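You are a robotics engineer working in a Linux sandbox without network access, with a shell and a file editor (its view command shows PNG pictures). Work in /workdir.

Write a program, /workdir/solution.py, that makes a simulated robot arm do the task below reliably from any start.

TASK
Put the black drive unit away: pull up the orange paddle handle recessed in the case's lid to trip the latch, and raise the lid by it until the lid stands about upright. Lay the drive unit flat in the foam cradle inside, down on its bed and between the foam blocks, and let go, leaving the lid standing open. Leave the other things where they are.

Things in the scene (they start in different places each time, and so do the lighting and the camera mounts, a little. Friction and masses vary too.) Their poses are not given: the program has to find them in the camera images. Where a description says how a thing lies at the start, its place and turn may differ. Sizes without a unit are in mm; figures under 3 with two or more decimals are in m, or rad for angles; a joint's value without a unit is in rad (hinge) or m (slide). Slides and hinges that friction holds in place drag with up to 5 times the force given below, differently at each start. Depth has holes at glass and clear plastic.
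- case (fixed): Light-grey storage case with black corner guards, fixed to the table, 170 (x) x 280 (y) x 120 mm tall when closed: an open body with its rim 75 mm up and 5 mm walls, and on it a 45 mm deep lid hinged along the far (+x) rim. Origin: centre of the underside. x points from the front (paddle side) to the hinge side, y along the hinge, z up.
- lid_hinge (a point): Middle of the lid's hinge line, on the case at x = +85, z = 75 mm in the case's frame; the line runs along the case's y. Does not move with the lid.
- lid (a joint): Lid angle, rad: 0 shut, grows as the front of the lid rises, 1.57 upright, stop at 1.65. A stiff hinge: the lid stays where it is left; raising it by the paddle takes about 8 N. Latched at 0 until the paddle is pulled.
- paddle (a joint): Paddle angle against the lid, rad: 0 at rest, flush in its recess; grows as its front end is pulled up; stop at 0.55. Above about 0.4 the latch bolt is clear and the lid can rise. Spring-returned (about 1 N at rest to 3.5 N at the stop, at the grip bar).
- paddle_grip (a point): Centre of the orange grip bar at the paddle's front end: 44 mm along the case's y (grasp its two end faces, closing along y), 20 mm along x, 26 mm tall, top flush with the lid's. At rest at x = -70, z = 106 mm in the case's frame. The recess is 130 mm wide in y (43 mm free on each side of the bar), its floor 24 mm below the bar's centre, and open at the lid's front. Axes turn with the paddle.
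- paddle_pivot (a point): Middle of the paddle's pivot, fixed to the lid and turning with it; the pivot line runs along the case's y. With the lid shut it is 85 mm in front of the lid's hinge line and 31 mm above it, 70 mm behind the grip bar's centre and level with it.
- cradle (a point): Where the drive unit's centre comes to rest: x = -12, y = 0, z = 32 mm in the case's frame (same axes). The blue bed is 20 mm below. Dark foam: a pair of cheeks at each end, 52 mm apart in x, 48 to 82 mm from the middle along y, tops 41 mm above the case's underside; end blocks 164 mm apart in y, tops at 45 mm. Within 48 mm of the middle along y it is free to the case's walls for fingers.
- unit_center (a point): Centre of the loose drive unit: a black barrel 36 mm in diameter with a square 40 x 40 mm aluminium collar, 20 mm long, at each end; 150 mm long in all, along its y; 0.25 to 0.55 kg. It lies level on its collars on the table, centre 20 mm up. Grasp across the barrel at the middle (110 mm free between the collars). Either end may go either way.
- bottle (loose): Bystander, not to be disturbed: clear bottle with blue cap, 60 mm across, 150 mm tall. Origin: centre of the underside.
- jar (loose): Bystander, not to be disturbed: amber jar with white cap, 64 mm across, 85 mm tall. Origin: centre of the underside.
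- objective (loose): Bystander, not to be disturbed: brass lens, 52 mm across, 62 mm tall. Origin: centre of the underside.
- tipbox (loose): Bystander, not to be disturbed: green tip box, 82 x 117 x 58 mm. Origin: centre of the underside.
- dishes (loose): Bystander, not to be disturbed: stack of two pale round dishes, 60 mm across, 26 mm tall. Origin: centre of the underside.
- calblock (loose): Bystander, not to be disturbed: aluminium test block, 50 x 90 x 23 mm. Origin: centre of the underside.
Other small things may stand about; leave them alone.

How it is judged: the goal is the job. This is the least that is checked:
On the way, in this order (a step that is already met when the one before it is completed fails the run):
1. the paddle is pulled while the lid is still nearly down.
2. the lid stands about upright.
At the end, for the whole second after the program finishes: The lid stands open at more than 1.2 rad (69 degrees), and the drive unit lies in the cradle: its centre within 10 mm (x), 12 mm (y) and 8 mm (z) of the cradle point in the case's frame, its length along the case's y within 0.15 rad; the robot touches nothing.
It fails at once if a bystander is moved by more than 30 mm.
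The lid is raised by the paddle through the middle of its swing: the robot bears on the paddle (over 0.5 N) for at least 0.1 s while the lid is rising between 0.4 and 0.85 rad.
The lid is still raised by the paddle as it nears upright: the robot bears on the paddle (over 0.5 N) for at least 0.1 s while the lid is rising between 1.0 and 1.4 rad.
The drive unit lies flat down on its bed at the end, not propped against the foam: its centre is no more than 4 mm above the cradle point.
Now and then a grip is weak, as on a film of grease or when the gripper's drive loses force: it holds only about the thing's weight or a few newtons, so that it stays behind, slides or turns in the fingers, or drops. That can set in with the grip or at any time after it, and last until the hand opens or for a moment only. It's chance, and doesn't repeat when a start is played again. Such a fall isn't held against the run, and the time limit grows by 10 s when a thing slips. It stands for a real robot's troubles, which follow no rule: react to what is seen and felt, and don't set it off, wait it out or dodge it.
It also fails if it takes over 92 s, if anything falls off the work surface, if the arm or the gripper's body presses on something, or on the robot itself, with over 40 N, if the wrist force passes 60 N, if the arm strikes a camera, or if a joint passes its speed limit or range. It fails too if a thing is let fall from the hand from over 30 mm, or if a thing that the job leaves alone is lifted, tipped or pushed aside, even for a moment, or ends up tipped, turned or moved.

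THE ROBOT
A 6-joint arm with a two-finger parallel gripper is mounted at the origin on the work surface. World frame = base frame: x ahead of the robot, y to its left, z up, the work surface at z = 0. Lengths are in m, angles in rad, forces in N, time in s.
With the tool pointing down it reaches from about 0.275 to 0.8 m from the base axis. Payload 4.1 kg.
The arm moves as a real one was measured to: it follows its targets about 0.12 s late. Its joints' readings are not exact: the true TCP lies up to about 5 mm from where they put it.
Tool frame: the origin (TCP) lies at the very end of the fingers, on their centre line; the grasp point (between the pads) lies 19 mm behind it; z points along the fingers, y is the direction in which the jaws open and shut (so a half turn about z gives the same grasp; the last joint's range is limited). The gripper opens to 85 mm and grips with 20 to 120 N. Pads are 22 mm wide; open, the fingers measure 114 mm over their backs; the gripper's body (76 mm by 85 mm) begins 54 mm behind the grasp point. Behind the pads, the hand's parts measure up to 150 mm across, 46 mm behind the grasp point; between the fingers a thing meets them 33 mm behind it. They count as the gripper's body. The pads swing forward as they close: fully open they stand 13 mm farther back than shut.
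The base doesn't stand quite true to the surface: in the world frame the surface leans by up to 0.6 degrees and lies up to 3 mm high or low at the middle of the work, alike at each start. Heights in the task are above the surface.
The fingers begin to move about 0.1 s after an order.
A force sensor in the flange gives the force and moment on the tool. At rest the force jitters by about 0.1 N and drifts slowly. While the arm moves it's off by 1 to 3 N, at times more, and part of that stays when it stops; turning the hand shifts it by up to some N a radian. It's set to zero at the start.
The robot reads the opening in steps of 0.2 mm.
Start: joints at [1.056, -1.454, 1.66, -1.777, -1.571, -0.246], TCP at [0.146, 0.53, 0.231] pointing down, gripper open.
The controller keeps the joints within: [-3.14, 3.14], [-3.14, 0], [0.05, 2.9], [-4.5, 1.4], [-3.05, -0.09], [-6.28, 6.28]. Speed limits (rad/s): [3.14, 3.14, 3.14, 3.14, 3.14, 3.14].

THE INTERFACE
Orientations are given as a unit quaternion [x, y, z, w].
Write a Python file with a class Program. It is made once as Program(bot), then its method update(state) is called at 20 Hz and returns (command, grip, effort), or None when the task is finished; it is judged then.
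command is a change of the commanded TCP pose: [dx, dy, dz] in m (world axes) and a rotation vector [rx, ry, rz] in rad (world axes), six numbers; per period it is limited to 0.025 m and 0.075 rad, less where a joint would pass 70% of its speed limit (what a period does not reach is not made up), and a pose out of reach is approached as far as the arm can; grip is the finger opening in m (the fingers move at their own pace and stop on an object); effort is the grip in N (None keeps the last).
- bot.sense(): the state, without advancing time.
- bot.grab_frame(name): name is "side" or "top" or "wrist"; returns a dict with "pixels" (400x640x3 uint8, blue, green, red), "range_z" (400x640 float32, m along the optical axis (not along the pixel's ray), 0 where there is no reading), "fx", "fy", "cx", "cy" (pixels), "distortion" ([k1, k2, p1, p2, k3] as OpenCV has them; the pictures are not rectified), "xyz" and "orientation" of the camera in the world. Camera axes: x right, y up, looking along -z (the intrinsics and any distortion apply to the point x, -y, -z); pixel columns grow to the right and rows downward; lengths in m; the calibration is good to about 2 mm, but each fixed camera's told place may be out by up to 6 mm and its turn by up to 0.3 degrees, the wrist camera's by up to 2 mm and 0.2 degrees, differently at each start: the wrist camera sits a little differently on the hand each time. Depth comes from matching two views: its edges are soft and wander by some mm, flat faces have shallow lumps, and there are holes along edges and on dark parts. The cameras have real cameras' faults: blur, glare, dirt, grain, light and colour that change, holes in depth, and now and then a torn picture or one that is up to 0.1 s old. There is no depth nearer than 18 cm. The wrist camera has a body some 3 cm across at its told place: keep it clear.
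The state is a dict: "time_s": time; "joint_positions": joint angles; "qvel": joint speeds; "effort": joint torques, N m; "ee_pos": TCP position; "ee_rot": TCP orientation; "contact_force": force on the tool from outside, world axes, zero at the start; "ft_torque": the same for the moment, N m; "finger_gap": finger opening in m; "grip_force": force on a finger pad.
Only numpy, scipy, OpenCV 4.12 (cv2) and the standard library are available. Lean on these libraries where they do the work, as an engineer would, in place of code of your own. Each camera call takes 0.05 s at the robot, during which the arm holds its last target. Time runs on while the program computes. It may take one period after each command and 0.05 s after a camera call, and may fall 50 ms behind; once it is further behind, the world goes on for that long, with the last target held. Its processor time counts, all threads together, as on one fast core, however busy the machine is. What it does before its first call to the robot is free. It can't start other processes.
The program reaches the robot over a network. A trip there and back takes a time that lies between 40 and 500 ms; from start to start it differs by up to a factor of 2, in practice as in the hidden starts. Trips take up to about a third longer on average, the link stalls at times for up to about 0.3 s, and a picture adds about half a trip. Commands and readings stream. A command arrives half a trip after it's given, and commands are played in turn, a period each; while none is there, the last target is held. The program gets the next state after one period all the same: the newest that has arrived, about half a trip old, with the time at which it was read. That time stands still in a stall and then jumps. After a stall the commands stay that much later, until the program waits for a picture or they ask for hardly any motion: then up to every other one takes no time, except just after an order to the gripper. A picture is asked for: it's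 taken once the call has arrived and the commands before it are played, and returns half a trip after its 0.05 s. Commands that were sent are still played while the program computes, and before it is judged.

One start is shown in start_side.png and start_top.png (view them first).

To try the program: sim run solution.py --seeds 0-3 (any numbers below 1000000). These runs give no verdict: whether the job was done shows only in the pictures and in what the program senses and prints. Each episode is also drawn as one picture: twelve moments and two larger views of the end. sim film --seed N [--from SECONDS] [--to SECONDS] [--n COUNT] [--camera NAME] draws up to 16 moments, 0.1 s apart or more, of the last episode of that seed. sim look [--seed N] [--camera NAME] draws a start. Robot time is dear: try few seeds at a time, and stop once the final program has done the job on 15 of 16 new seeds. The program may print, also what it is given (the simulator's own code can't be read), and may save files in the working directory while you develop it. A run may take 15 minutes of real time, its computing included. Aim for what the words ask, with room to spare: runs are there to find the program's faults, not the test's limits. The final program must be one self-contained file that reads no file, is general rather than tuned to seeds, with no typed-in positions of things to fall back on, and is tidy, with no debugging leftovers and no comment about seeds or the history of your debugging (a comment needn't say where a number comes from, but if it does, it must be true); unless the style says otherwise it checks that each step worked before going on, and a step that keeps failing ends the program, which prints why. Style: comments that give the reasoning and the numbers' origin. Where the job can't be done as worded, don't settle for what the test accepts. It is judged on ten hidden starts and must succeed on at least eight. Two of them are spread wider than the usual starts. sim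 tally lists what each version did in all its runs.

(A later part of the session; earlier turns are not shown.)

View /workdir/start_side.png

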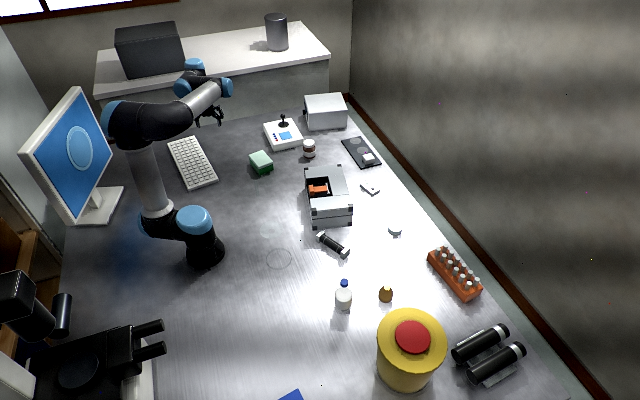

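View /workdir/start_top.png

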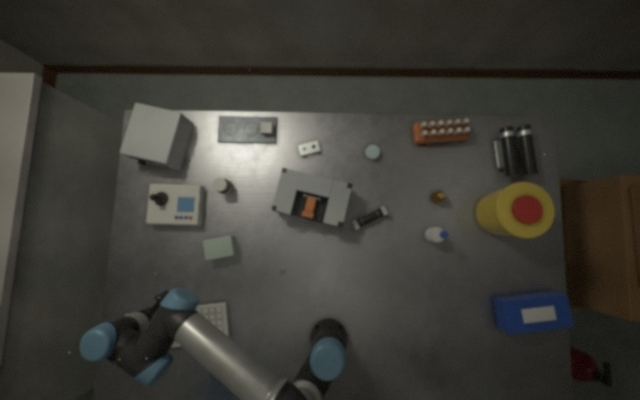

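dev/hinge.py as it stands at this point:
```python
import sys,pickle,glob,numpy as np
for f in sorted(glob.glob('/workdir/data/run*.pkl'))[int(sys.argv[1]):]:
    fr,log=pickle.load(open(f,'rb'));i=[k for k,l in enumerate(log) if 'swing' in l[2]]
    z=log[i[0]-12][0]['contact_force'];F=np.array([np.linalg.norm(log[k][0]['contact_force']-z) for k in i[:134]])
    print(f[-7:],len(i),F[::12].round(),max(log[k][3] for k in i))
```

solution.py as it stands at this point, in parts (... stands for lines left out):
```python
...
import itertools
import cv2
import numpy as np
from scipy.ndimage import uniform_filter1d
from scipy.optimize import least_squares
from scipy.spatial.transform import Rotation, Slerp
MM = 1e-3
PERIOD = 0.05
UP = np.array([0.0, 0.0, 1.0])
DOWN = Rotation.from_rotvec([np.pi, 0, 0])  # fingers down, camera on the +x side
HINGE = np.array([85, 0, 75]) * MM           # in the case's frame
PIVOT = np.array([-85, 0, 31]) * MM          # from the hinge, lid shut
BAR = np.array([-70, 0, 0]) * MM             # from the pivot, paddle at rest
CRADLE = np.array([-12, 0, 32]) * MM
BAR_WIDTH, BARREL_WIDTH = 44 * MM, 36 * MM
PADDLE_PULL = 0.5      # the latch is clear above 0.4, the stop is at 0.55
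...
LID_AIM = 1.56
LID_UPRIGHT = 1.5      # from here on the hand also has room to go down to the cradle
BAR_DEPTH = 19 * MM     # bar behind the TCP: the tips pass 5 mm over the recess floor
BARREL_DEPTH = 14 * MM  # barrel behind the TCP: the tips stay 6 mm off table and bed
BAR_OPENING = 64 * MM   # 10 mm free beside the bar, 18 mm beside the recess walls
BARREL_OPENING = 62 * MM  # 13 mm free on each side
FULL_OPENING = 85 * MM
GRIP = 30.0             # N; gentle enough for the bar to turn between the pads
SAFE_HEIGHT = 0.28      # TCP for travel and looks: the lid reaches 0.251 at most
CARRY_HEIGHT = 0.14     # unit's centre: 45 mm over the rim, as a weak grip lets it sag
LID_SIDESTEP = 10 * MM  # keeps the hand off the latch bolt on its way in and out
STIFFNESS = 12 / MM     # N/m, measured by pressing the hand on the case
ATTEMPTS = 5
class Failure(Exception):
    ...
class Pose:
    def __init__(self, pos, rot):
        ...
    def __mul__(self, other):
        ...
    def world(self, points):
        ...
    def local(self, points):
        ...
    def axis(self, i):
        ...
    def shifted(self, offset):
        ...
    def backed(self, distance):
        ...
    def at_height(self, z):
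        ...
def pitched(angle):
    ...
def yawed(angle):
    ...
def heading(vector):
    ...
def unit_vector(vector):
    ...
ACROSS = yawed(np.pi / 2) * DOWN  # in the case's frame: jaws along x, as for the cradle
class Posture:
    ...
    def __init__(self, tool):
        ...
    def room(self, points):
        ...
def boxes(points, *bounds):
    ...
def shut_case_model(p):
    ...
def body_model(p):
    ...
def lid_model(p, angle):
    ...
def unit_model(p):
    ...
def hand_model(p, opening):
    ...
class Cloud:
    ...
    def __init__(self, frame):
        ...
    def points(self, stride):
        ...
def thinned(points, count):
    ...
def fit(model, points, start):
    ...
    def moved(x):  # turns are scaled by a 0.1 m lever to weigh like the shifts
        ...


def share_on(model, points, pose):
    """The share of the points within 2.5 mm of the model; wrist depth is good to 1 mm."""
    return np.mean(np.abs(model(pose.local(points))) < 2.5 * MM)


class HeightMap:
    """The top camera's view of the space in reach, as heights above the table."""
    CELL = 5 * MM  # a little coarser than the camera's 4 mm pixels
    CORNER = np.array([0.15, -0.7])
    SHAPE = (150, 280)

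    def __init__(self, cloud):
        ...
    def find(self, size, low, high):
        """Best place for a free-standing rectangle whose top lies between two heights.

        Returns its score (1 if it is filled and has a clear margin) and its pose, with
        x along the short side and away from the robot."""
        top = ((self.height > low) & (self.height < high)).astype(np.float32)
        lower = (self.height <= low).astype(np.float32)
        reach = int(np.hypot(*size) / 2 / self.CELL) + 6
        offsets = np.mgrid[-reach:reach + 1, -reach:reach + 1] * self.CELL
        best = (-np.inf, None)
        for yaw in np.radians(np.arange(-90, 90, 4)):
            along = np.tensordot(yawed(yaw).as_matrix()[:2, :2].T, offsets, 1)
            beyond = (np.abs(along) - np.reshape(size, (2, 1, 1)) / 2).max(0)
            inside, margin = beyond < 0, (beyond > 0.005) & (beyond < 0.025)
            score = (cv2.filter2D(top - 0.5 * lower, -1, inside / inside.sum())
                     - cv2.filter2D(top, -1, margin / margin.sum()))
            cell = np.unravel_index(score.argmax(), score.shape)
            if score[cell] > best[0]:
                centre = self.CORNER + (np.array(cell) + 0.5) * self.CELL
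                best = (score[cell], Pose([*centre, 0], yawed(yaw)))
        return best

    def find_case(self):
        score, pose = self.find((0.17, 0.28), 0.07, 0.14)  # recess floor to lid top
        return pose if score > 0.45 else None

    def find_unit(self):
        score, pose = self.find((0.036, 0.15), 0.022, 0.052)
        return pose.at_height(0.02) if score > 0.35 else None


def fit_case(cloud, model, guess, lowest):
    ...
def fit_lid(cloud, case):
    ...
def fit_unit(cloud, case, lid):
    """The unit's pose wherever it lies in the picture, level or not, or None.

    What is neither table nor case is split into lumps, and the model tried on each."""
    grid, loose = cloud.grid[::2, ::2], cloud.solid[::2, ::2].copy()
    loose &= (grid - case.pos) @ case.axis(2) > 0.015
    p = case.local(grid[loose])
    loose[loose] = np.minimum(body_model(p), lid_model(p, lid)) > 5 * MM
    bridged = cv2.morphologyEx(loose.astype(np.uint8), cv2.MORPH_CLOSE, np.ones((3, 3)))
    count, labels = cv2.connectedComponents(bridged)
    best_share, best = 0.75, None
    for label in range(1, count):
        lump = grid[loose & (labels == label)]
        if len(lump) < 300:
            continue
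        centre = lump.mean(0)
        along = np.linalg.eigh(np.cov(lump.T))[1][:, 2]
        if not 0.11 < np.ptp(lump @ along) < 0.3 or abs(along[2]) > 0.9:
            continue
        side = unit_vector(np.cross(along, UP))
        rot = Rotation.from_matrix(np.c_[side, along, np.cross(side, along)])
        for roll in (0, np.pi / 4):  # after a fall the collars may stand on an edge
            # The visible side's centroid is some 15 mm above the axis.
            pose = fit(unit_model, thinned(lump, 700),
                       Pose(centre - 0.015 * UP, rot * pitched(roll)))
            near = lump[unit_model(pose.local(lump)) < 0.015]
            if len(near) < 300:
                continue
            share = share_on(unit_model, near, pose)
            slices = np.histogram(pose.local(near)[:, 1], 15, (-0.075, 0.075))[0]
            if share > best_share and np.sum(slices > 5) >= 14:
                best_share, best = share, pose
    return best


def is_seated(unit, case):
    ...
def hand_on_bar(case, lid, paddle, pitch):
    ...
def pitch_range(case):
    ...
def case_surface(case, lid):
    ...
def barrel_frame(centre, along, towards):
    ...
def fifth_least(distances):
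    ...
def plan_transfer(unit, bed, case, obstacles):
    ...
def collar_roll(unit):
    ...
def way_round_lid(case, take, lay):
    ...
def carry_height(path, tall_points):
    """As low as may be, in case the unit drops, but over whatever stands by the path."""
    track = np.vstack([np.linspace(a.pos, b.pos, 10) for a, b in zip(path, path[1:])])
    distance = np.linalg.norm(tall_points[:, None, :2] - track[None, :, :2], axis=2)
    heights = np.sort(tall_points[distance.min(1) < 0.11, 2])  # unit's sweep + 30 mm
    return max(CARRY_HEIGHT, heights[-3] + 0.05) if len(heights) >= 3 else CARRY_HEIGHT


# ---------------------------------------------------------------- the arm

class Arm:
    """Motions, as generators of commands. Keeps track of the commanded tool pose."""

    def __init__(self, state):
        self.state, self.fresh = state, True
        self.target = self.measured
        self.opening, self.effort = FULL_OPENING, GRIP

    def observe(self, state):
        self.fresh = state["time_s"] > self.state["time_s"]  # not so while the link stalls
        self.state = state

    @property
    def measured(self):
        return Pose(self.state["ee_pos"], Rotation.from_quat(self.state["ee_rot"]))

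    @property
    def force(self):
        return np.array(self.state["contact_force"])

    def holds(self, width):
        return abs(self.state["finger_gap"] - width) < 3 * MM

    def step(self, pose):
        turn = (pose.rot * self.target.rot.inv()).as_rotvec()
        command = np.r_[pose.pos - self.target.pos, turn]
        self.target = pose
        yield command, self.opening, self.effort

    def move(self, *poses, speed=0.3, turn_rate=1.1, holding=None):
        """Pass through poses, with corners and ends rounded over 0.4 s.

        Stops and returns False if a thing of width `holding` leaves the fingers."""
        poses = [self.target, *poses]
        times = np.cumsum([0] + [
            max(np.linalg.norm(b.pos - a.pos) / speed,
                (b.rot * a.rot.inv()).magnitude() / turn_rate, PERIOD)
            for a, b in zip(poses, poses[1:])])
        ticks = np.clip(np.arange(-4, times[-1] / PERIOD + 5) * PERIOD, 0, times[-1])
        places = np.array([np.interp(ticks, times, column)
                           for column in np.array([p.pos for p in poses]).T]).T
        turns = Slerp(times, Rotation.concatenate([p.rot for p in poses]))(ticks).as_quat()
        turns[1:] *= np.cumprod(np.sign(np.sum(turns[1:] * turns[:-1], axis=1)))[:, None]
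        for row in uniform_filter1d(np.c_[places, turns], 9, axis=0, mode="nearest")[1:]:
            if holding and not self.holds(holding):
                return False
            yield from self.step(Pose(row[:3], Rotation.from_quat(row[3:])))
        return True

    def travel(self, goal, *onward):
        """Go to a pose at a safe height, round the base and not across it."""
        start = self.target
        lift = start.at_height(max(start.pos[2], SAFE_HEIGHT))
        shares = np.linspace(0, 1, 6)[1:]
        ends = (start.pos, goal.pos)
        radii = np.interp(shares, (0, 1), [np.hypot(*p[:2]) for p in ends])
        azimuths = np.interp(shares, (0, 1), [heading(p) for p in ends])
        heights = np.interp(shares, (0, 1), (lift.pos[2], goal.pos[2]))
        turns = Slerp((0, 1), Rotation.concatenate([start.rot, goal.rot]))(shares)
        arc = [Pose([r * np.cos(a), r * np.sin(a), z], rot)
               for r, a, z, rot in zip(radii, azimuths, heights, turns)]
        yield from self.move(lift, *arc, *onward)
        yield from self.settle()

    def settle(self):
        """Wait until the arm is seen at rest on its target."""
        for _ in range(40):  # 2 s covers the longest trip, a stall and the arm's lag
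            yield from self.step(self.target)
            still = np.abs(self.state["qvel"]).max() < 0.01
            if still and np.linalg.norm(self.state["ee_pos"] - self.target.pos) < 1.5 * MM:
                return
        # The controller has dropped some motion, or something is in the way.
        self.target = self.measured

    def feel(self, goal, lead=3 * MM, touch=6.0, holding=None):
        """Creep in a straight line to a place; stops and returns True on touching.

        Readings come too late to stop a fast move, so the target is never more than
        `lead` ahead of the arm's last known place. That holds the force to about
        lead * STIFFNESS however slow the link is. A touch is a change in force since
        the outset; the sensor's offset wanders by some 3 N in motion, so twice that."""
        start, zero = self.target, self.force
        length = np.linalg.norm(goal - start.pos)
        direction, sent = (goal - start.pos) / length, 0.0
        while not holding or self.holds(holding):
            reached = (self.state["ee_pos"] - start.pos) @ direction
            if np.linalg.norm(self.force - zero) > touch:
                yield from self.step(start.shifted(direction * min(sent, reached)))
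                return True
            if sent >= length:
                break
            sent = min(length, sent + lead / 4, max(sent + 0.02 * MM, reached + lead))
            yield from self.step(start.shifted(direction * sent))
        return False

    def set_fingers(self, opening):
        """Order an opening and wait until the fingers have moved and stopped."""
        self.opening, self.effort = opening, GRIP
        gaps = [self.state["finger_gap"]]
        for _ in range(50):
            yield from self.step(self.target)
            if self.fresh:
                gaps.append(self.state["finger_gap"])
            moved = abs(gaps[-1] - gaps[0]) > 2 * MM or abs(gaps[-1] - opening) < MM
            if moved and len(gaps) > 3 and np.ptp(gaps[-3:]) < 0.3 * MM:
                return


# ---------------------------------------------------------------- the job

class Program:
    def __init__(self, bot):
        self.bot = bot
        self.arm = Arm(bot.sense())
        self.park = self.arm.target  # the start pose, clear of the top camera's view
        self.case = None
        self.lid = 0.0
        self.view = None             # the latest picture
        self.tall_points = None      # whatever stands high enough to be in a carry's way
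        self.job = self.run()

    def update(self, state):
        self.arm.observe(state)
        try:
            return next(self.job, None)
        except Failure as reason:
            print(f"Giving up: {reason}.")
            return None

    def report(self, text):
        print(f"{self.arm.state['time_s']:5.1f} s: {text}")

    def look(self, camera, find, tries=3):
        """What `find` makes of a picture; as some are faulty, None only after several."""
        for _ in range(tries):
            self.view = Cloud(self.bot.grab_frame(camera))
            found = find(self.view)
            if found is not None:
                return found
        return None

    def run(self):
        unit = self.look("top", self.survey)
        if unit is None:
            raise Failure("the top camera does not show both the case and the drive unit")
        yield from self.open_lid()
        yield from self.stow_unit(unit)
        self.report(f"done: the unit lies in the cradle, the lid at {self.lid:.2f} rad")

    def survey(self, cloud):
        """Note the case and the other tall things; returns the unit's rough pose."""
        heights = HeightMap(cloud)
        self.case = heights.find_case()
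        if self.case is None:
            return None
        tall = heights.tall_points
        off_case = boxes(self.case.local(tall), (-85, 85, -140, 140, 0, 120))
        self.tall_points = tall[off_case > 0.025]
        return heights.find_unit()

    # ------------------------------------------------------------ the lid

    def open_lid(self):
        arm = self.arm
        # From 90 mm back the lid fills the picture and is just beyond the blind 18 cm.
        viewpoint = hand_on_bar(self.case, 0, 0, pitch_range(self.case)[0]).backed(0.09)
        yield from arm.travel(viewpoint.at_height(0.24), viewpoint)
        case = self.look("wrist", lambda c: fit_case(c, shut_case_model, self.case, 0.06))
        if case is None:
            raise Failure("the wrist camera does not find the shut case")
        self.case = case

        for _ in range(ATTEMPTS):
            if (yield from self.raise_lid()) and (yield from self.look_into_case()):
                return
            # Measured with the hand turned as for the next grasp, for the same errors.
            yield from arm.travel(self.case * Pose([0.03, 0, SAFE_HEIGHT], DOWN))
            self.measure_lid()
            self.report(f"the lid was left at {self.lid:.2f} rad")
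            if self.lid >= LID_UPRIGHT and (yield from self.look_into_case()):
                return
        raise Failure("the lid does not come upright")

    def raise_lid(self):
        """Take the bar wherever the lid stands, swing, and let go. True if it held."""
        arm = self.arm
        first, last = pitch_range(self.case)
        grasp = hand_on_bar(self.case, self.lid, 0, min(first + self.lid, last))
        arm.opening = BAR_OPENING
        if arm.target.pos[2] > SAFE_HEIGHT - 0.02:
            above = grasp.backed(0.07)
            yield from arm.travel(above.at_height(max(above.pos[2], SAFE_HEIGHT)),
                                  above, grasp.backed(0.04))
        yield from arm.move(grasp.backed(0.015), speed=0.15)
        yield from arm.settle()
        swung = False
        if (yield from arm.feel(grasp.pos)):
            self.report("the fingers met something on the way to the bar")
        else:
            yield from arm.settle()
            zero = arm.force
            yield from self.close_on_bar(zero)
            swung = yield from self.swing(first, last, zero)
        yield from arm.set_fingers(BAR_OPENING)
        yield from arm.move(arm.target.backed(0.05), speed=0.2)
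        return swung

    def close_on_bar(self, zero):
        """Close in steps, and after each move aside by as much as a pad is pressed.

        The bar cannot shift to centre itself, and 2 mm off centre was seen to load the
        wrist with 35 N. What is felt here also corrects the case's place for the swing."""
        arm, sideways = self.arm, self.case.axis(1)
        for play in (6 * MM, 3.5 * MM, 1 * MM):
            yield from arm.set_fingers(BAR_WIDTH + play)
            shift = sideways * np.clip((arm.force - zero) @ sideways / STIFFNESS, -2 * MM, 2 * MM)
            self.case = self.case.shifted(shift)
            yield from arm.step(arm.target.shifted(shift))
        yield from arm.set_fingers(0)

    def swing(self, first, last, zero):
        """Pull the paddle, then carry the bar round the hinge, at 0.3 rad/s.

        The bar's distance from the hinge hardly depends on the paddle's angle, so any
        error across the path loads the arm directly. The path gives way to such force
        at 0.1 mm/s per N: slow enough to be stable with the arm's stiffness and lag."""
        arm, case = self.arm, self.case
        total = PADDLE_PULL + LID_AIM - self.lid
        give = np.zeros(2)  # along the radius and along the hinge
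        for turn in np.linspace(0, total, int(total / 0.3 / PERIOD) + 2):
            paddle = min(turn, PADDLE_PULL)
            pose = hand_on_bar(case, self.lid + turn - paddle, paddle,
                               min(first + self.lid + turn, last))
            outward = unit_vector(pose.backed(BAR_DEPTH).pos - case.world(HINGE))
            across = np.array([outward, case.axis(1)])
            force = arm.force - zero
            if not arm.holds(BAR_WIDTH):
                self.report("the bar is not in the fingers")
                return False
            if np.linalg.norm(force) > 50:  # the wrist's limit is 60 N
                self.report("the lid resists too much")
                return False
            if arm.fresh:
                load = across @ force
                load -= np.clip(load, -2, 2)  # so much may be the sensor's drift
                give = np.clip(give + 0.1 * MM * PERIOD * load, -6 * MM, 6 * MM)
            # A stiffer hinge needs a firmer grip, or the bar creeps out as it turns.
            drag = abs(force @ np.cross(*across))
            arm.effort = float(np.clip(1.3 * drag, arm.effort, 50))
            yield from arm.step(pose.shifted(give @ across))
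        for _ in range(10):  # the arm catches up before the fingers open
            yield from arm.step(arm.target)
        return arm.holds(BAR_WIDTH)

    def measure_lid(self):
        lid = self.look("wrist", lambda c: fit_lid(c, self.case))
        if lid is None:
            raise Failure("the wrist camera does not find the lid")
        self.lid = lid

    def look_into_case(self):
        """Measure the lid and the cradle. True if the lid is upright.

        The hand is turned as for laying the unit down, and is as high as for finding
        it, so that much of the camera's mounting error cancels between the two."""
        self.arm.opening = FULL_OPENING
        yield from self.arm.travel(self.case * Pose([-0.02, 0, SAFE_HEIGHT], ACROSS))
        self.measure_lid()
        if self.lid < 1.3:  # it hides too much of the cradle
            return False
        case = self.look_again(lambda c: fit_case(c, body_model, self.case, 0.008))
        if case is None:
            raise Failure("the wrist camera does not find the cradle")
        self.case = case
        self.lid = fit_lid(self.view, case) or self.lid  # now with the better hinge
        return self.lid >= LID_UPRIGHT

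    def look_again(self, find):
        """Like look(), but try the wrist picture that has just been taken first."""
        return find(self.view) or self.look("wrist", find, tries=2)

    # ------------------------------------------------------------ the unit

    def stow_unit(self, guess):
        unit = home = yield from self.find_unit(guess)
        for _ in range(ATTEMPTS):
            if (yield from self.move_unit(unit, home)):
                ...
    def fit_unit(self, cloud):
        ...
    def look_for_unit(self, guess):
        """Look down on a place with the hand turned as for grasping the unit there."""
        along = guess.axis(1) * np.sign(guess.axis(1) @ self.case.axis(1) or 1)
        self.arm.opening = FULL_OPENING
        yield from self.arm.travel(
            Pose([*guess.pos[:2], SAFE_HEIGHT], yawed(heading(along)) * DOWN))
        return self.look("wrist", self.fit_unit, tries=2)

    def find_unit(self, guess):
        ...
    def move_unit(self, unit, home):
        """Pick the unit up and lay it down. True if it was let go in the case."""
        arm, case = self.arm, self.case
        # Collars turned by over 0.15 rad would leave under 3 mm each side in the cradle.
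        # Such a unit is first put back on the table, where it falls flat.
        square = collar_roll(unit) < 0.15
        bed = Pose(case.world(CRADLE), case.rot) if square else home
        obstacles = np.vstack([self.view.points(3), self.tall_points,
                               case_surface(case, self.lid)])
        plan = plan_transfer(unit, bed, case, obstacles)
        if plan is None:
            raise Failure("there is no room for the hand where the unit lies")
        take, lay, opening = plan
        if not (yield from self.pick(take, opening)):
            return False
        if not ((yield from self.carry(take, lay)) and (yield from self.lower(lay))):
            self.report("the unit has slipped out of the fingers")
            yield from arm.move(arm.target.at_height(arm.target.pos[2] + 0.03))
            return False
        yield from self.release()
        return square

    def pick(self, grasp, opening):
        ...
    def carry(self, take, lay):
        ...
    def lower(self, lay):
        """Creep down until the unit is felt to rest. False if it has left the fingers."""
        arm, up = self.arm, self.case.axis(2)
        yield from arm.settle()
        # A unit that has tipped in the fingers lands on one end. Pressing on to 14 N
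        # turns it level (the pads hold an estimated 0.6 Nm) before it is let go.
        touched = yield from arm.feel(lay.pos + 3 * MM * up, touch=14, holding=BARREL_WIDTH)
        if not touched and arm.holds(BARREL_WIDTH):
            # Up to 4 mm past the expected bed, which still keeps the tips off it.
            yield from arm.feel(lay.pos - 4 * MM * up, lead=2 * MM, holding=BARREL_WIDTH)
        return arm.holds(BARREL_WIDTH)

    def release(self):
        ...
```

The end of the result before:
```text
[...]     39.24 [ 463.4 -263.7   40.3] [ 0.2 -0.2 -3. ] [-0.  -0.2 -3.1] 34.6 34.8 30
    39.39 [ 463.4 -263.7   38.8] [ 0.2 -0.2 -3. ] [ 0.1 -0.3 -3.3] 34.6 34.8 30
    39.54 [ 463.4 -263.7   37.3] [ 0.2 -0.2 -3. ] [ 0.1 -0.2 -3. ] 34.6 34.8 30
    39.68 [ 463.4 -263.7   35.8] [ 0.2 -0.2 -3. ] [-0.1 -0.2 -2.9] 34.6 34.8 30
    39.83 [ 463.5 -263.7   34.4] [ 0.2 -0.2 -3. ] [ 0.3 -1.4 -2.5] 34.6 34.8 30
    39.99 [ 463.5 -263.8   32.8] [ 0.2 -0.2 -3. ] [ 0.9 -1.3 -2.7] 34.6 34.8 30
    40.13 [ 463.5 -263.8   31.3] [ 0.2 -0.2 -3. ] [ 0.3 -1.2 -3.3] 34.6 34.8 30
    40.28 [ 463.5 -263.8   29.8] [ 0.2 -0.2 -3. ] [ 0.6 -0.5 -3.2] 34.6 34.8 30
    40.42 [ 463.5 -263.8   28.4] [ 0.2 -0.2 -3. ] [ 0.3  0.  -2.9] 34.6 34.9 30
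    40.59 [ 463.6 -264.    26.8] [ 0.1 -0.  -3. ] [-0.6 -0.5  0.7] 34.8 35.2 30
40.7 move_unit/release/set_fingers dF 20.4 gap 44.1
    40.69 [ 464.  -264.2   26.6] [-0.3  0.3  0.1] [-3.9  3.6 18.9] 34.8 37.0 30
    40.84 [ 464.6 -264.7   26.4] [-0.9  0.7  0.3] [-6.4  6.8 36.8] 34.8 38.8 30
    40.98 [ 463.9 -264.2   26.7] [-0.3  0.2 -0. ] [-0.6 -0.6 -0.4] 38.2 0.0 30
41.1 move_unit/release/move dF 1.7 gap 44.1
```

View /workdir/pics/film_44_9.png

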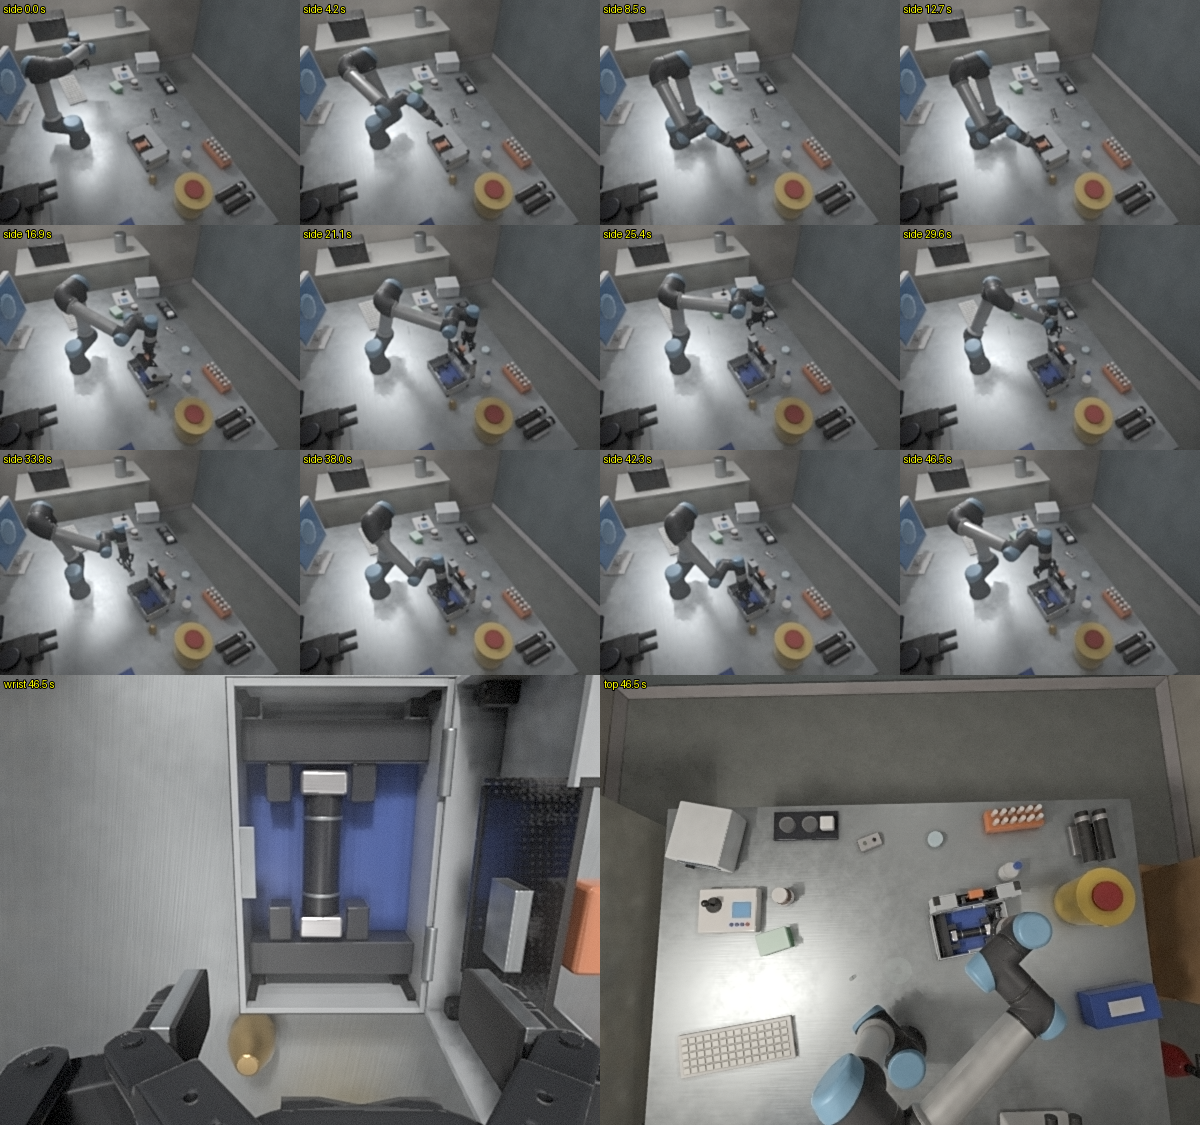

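```bash
cd /workdir; python3 - <<'E'
s=open('solution.py').read()
def rep(a,b):
    global s
    assert s.count(a)==1,a
    s=s.replace(a,b)
rep("""            moved = abs(gaps[-1] - gaps[0]) > 2 * MM or abs(gaps[-1] - opening) < MM
            if moved and""","""            # An order shows in the readings within 0.8 s, however little it moves them.
            begun = (abs(gaps[-1] - gaps[0]) > MM or abs(gaps[-1] - opening) < 0.5 * MM
                     or len(gaps) > 0.8 / PERIOD)
            if begun and""")
rep("wait until the fingers have moved and stopped","wait until the fingers have come to rest")
rep("lay.pos + 3 * MM * up","lay.pos + 12 * MM * up")
rep("            # Up to 4 mm past the expected bed, which still keeps the tips off it.\n","            # More gently where the bed may be met, early if the unit has slid down, and\n            # up to 4 mm past where it should be, which still keeps the tips off it.\n")
rep("""        self.arm.opening = FULL_OPENING
        yield from self.arm.travel(self.case * Pose([-0.02, 0, SAFE_HEIGHT], ACROSS))""","""        yield from self.go_to_look(self.case * Pose([-0.02, 0, SAFE_HEIGHT], ACROSS))""")
rep("""        self.arm.opening = FULL_OPENING
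        yield from self.arm.travel(
""","""        yield from self.go_to_look(
""")
rep("""            yield from arm.move(arm.target.at_height(arm.target.pos[2] + 0.03))
""","")
rep("""    def run(self):""","""    def go_to_look(self, viewpoint):
        \"\"\"Open the fingers out of the picture, once the knuckles are above the lid.\"\"\"
        arm = self.arm
        if arm.target.pos[2] < 0.19:
            yield from arm.move(arm.target.at_height(0.2))
        arm.opening = FULL_OPENING
        yield from arm.travel(viewpoint)

    def run(self):""")
i=s.index("    def look_again");j=s.index("    # ------------------------------------------------------------ the unit")
blk=s[i:j];s=s[:i]+s[j:];rep("    def go_to_look(",blk+"    def go_to_look(")
open('solution.py','w').write(s)
E
cat > dev/t5.py <<'E'
import sys;sys.path.insert(0,'/workdir')
import solution as S
from solution import *
import pickle,glob
sh=[];o=S.share_on
def spy(m,p,q): r=o(m,p,q);sh.append((m.__name__[:4],round(float(r),2)));return r
S.share_on=spy
for f in sorted(glob.glob('data/run*.pkl')):
    fr,_=pickle.load(open(f,'rb'));H=HeightMap(Cloud(fr[0][2]));out=[]
    for a in(((0.17, 0.28), 0.07, 0.14),((0.036, 0.15), 0.022, 0.052)):
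        h=H.height.copy();s,p=H.find(*a);g=np.indices(H.SHAPE).transpose(1,2,0)*H.CELL+H.CORNER
        H.height[np.linalg.norm(g-p.pos[:2],axis=2)<a[0][1]*.65]=0;s2,p2=H.find(*a);H.height=h;out.append('%.2f/%.2f'%(s,s2))
    sh.clear();fit_case(Cloud(fr[1][2]),shut_case_model,Pose(fr[1][3][0],Rotation.from_quat(fr[1][3][1])),.06)
    C=Pose(fr[-1][3][0],Rotation.from_quat(fr[-1][3][1]));fit_case(Cloud(fr[-1][2]),body_model,C,.008)
    for x in fr[-2:]: sh.append('|');fit_unit(Cloud(x[2]),C,x[4])
    print(f[-7:],len(fr),out,*sh)
E
OMP_NUM_THREADS=1 python3 dev/t5.py
```

```text
000.pkl 5 ['0.88/0.40', '0.82/0.52'] ('shut', 0.99) ('body', 0.92) | ('unit', 0.99) ('unit', 0.99) | ('unit', 0.99) ('unit', 0.99)
001.pkl 5 ['0.92/0.46', '0.78/0.58'] ('shut', 0.99) ('body', 0.93) | ('unit', 0.99) ('unit', 0.99) | ('unit', 0.99) ('unit', 0.99)
002.pkl 5 ['0.91/0.34', '0.77/0.56'] ('shut', 0.99) ('body', 0.9) | ('unit', 0.99) ('unit', 0.99) | ('unit', 0.98) ('unit', 0.98)
003.pkl 5 ['0.92/0.50', '0.70/0.54'] ('shut', 0.99) ('body', 0.91) | ('unit', 1.0) ('unit', 1.0) | ('unit', 0.98) ('unit', 0.98)
004.pkl 7 ['0.87/0.40', '0.79/0.53'] ('shut', 0.99) ('body', 0.91) | ('unit', 0.99) ('unit', 0.99) | ('unit', 0.99) ('unit', 0.99)
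005.pkl 7 ['0.87/0.52', '0.77/0.60'] ('shut', 0.99) ('body', 0.91) | ('unit', 1.0) ('unit', 0.73) | ('unit', 0.99) ('unit', 0.99)
006.pkl 6 ['0.91/0.44', '0.83/0.60'] ('shut', 0.99) ('body', 0.93) | ('unit', 1.0) ('unit', 1.0) | ('unit', 0.99) ('unit', 0.99)
007.pkl 7 ['0.92/0.45', '0.68/0.67'] ('shut', 0.99) ('body', 0.91) | ('unit', 0.99) ('unit', 0.99) ('unit', 0.52) ('unit', 0.53) | ('unit', 0.99) ('unit', 0.99) ('unit', 0.64) ('unit', 0.64)
008.pkl 6 ['0.91/0.44', '0.83/0.60'] ('shut', 0.99) ('body', 0.92) | ('unit', 0.99) ('unit', 0.99) | ('unit', 0.98) ('unit', 0.98)
009.pkl 6 ['0.92/0.45', '0.68/0.67'] ('shut', 0.99) ('body', 0.92) | ('unit', 1.0) ('unit', 1.0) | ('unit', 0.99) ('unit', 0.99) ('unit', 0.61) ('unit', 0.61)
010.pkl 6 ['0.90/0.51', '0.75/0.50'] ('shut', 0.99) ('body', 0.91) | ('unit', 1.0) ('unit', 1.0) | ('unit', 0.99) ('unit', 0.99)
011.pkl 9 ['0.80/0.30', '0.78/0.54'] ('shut', 0.99) ('body', 0.91) | ('unit', 0.99) ('unit', 0.99) | ('unit', 0.99) ('unit', 0.99)
012.pkl 5 ['0.94/0.43', '0.70/0.54'] ('shut', 0.99) ('body', 0.9) | ('unit', 1.0) ('unit', 1.0) | ('unit', 0.97) ('unit', 0.97)
013.pkl 5 ['0.92/0.41', '0.78/0.51'] ('shut', 0.99) ('body', 0.91) | ('unit', 0.99) ('unit', 0.99) | ('unit', 0.99) ('unit', 0.99)
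014.pkl 5 ['0.78/0.46', '0.78/0.53'] ('shut', 0.99) ('body', 0.89) | ('unit', 0.99) ('unit', 0.99) | ('unit', 0.98) ('unit', 0.98)
015.pkl 5 ['0.91/0.42', '0.68/0.51'] ('shut', 0.99) ('body', 0.91) | ('unit', 0.42) ('unit', 0.41) ('unit', 0.99) ('unit', 0.99) | ('unit', 0.99) ('unit', 0.99)
016.pkl 5 ['0.91/0.42', '0.78/0.46'] ('shut', 0.99) ('body', 0.91) | ('unit', 1.0) ('unit', 1.0) | ('unit', 0.99) ('unit', 0.99)
017.pkl 5 ['0.92/0.39', '0.73/0.53'] ('shut', 0.99) ('body', 0.91) | ('unit', 0.99) ('unit', 0.99) | ('unit', 0.99) ('unit', 0.99)
018.pkl 5 ['0.90/0.45', '0.86/0.60'] ('shut', 0.99) ('body', 0.91) | ('unit', 0.4) ('unit', 0.4) ('unit', 1.0) ('unit', 0.99) | ('unit', 0.99) ('unit', 0.99)
019.pkl 5 ['0.92/0.40', '0.70/0.53'] ('shut', 0.99) ('body', 0.91) | ('unit', 0.99) ('unit', 0.99) | ('unit', 0.97) ('unit', 0.97)
020.pkl 5 ['0.80/0.30', '0.78/0.54'] ('shut', 0.99) ('body', 0.91) | ('unit', 0.99) ('unit', 0.99) | ('unit', 0.98) ('unit', 0.98)
021.pkl 5 ['0.57/0.47', '0.80/0.56'] ('shut', 0.99) ('body', 0.91) | ('unit', 0.99) ('unit', 0.99) ('unit', 0.72) ('unit', 0.72) | ('unit', 0.98) ('unit', 0.98)
022.pkl 6 ['0.93/0.35', '0.84/0.49'] ('shut', 0.99) ('body', 0.9) | ('unit', 0.99) ('unit', 0.99) | ('unit', 0.99) ('unit', 0.99)
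023.pkl 5 ['0.93/0.51', '0.76/0.53'] ('shut', 0.99) ('body', 0.9) | ('unit', 0.36) ('unit', 0.34) ('unit', 1.0) ('unit', 1.0) ('unit', 0.65) ('unit', 0.65) | ('unit', 0.99) ('unit', 0.99)
024.pkl 5 ['0.91/0.33', '0.74/0.53'] ('shut', 0.99) ('body', 0.91) | ('unit', 1.0) ('unit', 1.0) | ('unit', 0.41) ('unit', 0.39) ('unit', 0.99) ('unit', 0.99)
025.pkl 5 ['0.93/0.53', '0.86/0.57'] ('shut', 0.99) ('body', 0.9) | ('unit', 0.39) ('unit', 0.39) ('unit', 0.99) ('unit', 0.99) | ('unit', 0.98) ('unit', 0.98)
026.pkl 5 ['0.91/0.52', '0.65/0.45'] ('shut', 0.99) ('body', 0.91) | ('unit', 0.99) ('unit', 0.99) | ('unit', 0.98) ('unit', 0.98)
```

```bash
cd /workdir; cat > dev/t6.py <<'E'
import sys;sys.path.insert(0,'/workdir')
from solution import *
import pickle
rows=[]
for k in (7,21,26):
    fr,_=pickle.load(open('data/run%03d.pkl'%k,'rb'));H=HeightMap(Cloud(fr[0][2]))
    im=cv2.applyColorMap(np.clip(np.nan_to_num(H.height)/.14*255,0,255).astype(np.uint8),cv2.COLORMAP_TURBO);im[np.isnan(H.height)]=255
    im=cv2.resize(im,None,fx=3,fy=3,interpolation=0)
    for a in(((0.17, 0.28), 0.07, 0.14),((0.036, 0.15), 0.022, 0.052)):
        h=H.height.copy();s,p=H.find(*a);g=np.indices(H.SHAPE).transpose(1,2,0)*H.CELL+H.CORNER
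        H.height[np.linalg.norm(g-p.pos[:2],axis=2)<a[0][1]*.65]=0;s2,p2=H.find(*a);H.height=h
        for q,c in((p,(0,255,0)),(p2,(0,0,255))):
            pts=q.world(np.array([[1,1,0],[1,-1,0],[-1,-1,0],[-1,1,0]])*[*a[0],0]/2)[:,:2];cv2.polylines(im,[((pts-H.CORNER)/H.CELL*3)[:,::-1].astype(np.int32)],True,c,1)
    rows.append(np.hstack([im[::-1,::-1],cv2.resize(fr[0][2]['pixels'],(720,450))]))
cv2.imwrite('pics/a.png',np.vstack(rows))
E
python3 dev/t6.py
```

View /workdir/pics/a.png

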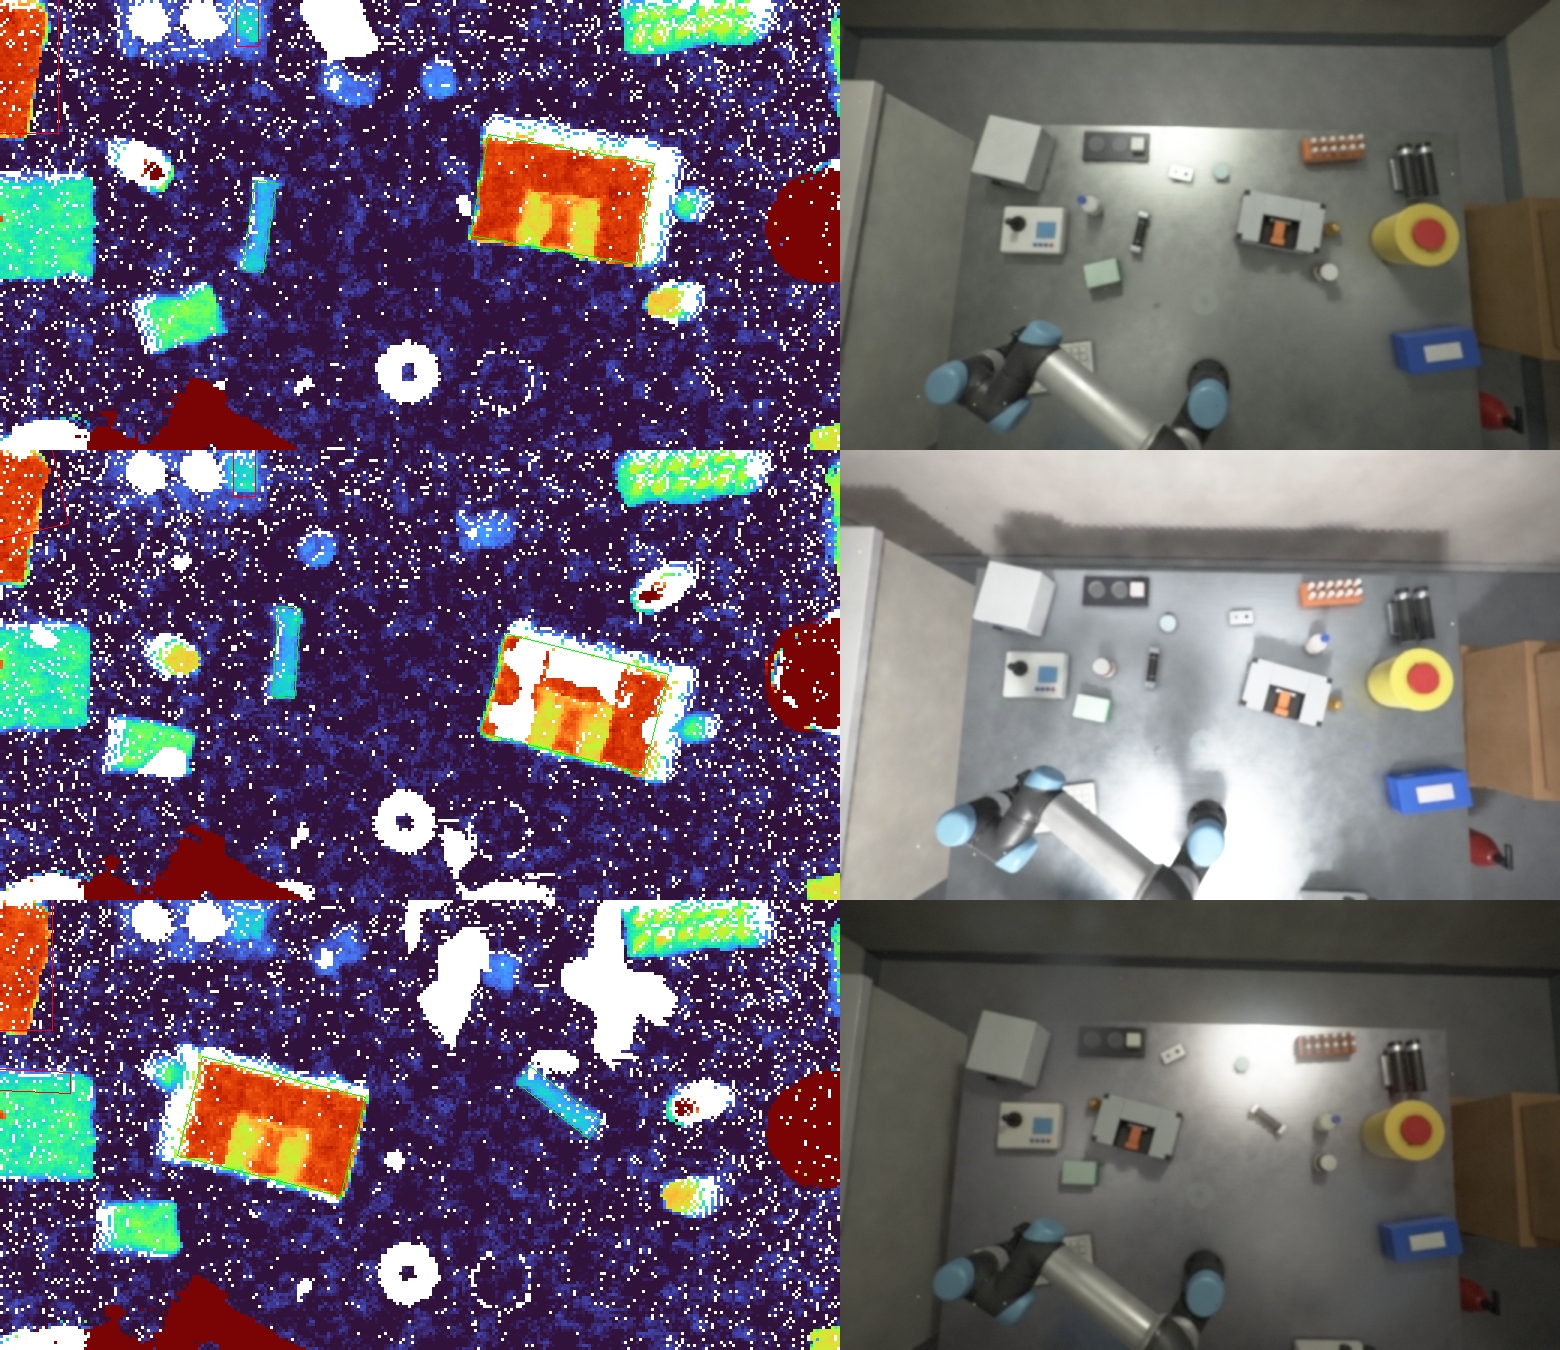

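```bash
cd /workdir; python3 - <<'E'
s=open('solution.py').read()
def rep(a,b):
    global s
    assert s.count(a)==1,a
    s=s.replace(a,b)
rep("""        lower = (self.height <= low).astype(np.float32)
""","""        # Other heights speak against a place. Holes don't: glare makes them on the lid.
        evidence = np.where(np.isnan(self.height), 0.3, 1.5 * top - 0.5)
        x, y = (np.indices(self.SHAPE) + 0.5) * self.CELL + self.CORNER[:, None, None]
        in_reach = (np.hypot(x, y) > 0.275) & (np.hypot(x, y) < 0.8)
""")
rep("""            score = (cv2.filter2D(top - 0.5 * lower, -1, inside / inside.sum())
                     - cv2.filter2D(top, -1, margin / margin.sum()))
""","""            score = in_reach * (mean_over(inside, evidence) - mean_over(margin, top))
""")
rep("""class HeightMap:""","""def mean_over(mask, image):
    return cv2.filter2D(image, -1, mask / mask.sum(), borderType=cv2.BORDER_CONSTANT)


class HeightMap:""")
rep("(self.height < high)).astype(np.float32)","(self.height < high)).astype(float)")
rep("reach = int(np.hypot(*size) / 2 / self.CELL) + 6\n        offsets = np.mgrid[-reach:reach + 1, -reach:reach + 1]","half = int(np.hypot(*size) / 2 / self.CELL) + 6\n        offsets = np.mgrid[-half:half + 1, -half:half + 1]")
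rep("return pose if score > 0.45 else None","return pose if score > 0.4 else None")
rep("if score > 0.35 else","if score > 0.4 else")
rep("    best_share, best = 0.75, None\n","    best_share, best = 0.85, None  # measured: the unit over 0.95, other things under 0.75\n")
open('solution.py','w').write(s)
E
OMP_NUM_THREADS=1 python3 dev/t5.py | cut -c1-42 | paste - - -
cat > dev/t7.py <<'E'
import sys;sys.path.insert(0,'/workdir')
from solution import *
import pickle,glob
rng=np.random.default_rng(0);e=[];g0=[]
for f in sorted(glob.glob('data/run*.pkl')):
    fr,_=pickle.load(open(f,'rb'));c=Cloud(fr[1][2]);g=HeightMap(Cloud(fr[0][2])).find_case();r=fit_case(c,shut_case_model,g,.06);g0.append(np.linalg.norm((g.pos-r.pos)[:2]))
    for i in range(4):
        q=fit_case(c,shut_case_model,Pose(r.pos+rng.uniform(-1,1,3)*[.025,.025,.008],r.rot*yawed(rng.uniform(-.12,.12))),.06)
        e.append(-1 if q is None else np.linalg.norm(q.pos-r.pos)*1e3)
print(np.round(g0,3),np.sort(e).round(1))
E
OMP_NUM_THREADS=1 python3 dev/t7.py
```

```text
000.pkl 5 ['0.90/-0.00', '0.84/0.42'] ('sh	001.pkl 5 ['0.94/0.04', '0.78/0.45'] ('shu	002.pkl 5 ['0.93/-0.00', '0.78/0.33'] ('sh
003.pkl 5 ['0.94/0.06', '0.74/0.44'] ('shu	004.pkl 7 ['0.90/0.00', '0.81/0.38'] ('shu	005.pkl 7 ['0.89/0.00', '0.81/0.41'] ('shu
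006.pkl 6 ['0.93/-0.00', '0.85/0.37'] ('sh	007.pkl 7 ['0.93/0.00', '0.71/0.29'] ('shu	008.pkl 6 ['0.93/-0.00', '0.85/0.37'] ('sh
009.pkl 6 ['0.93/0.00', '0.71/0.29'] ('shu	010.pkl 6 ['0.92/-0.00', '0.77/0.38'] ('sh	011.pkl 9 ['0.85/0.02', '0.80/0.41'] ('shu
012.pkl 5 ['0.95/-0.00', '0.73/0.47'] ('sh	013.pkl 5 ['0.93/-0.00', '0.81/0.26'] ('sh	014.pkl 5 ['0.83/-0.00', '0.84/0.44'] ('sh
015.pkl 5 ['0.92/-0.00', '0.72/0.42'] ('sh	016.pkl 5 ['0.93/-0.00', '0.79/0.34'] ('sh	017.pkl 5 ['0.94/0.03', '0.74/0.30'] ('shu
018.pkl 5 ['0.92/0.07', '0.87/0.42'] ('shu	019.pkl 5 ['0.94/0.01', '0.75/0.30'] ('shu	020.pkl 5 ['0.85/0.02', '0.80/0.41'] ('shu
021.pkl 5 ['0.69/-0.00', '0.83/0.36'] ('sh	022.pkl 6 ['0.94/0.15', '0.86/0.31'] ('shu	023.pkl 5 ['0.95/0.02', '0.79/0.28'] ('shu
024.pkl 5 ['0.93/-0.00', '0.77/0.46'] ('sh	025.pkl 5 ['0.95/-0.00', '0.88/0.32'] ('sh	026.pkl 5 ['0.93/-0.00', '0.69/0.32'] ('sh
[0.008 0.008 0.005 0.007 0.004 0.004 0.002 0.005 0.002 0.005 0.004 0.008
 0.005 0.003 0.002 0.01  0.006 0.003 0.007 0.008 0.008 0.006 0.01  0.01
 0.011 0.004 0.006] [0.  0.  0.  0.  0.  0.  0.  0.  0.  0.  0.  0.  0.  0.  0.  0.  0.  0.
 0.  0.  0.  0.  0.  0.  0.  0.  0.  0.  0.  0.  0.  0.  0.  0.  0.  0.
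 0.  0.  0.  0.  0.  0.  0.  0.  0.  0.  0.  0.  0.  0.  0.  0.  0.  0.
 0.  0.  0.  0.  0.  0.  0.  0.  0.  0.  0.  0.  0.  0.  0.  0.  0.  0.
 0.  0.  0.  0.  0.  0.  0.  0.  0.  0.  0.  0.  0.  0.  0.  0.  0.  0.
 0.  0.  0.  0.  0.  0.  0.  0.  0.  0.  0.  0.  0.  0.1 0.1 0.1 0.1 0.1]
```

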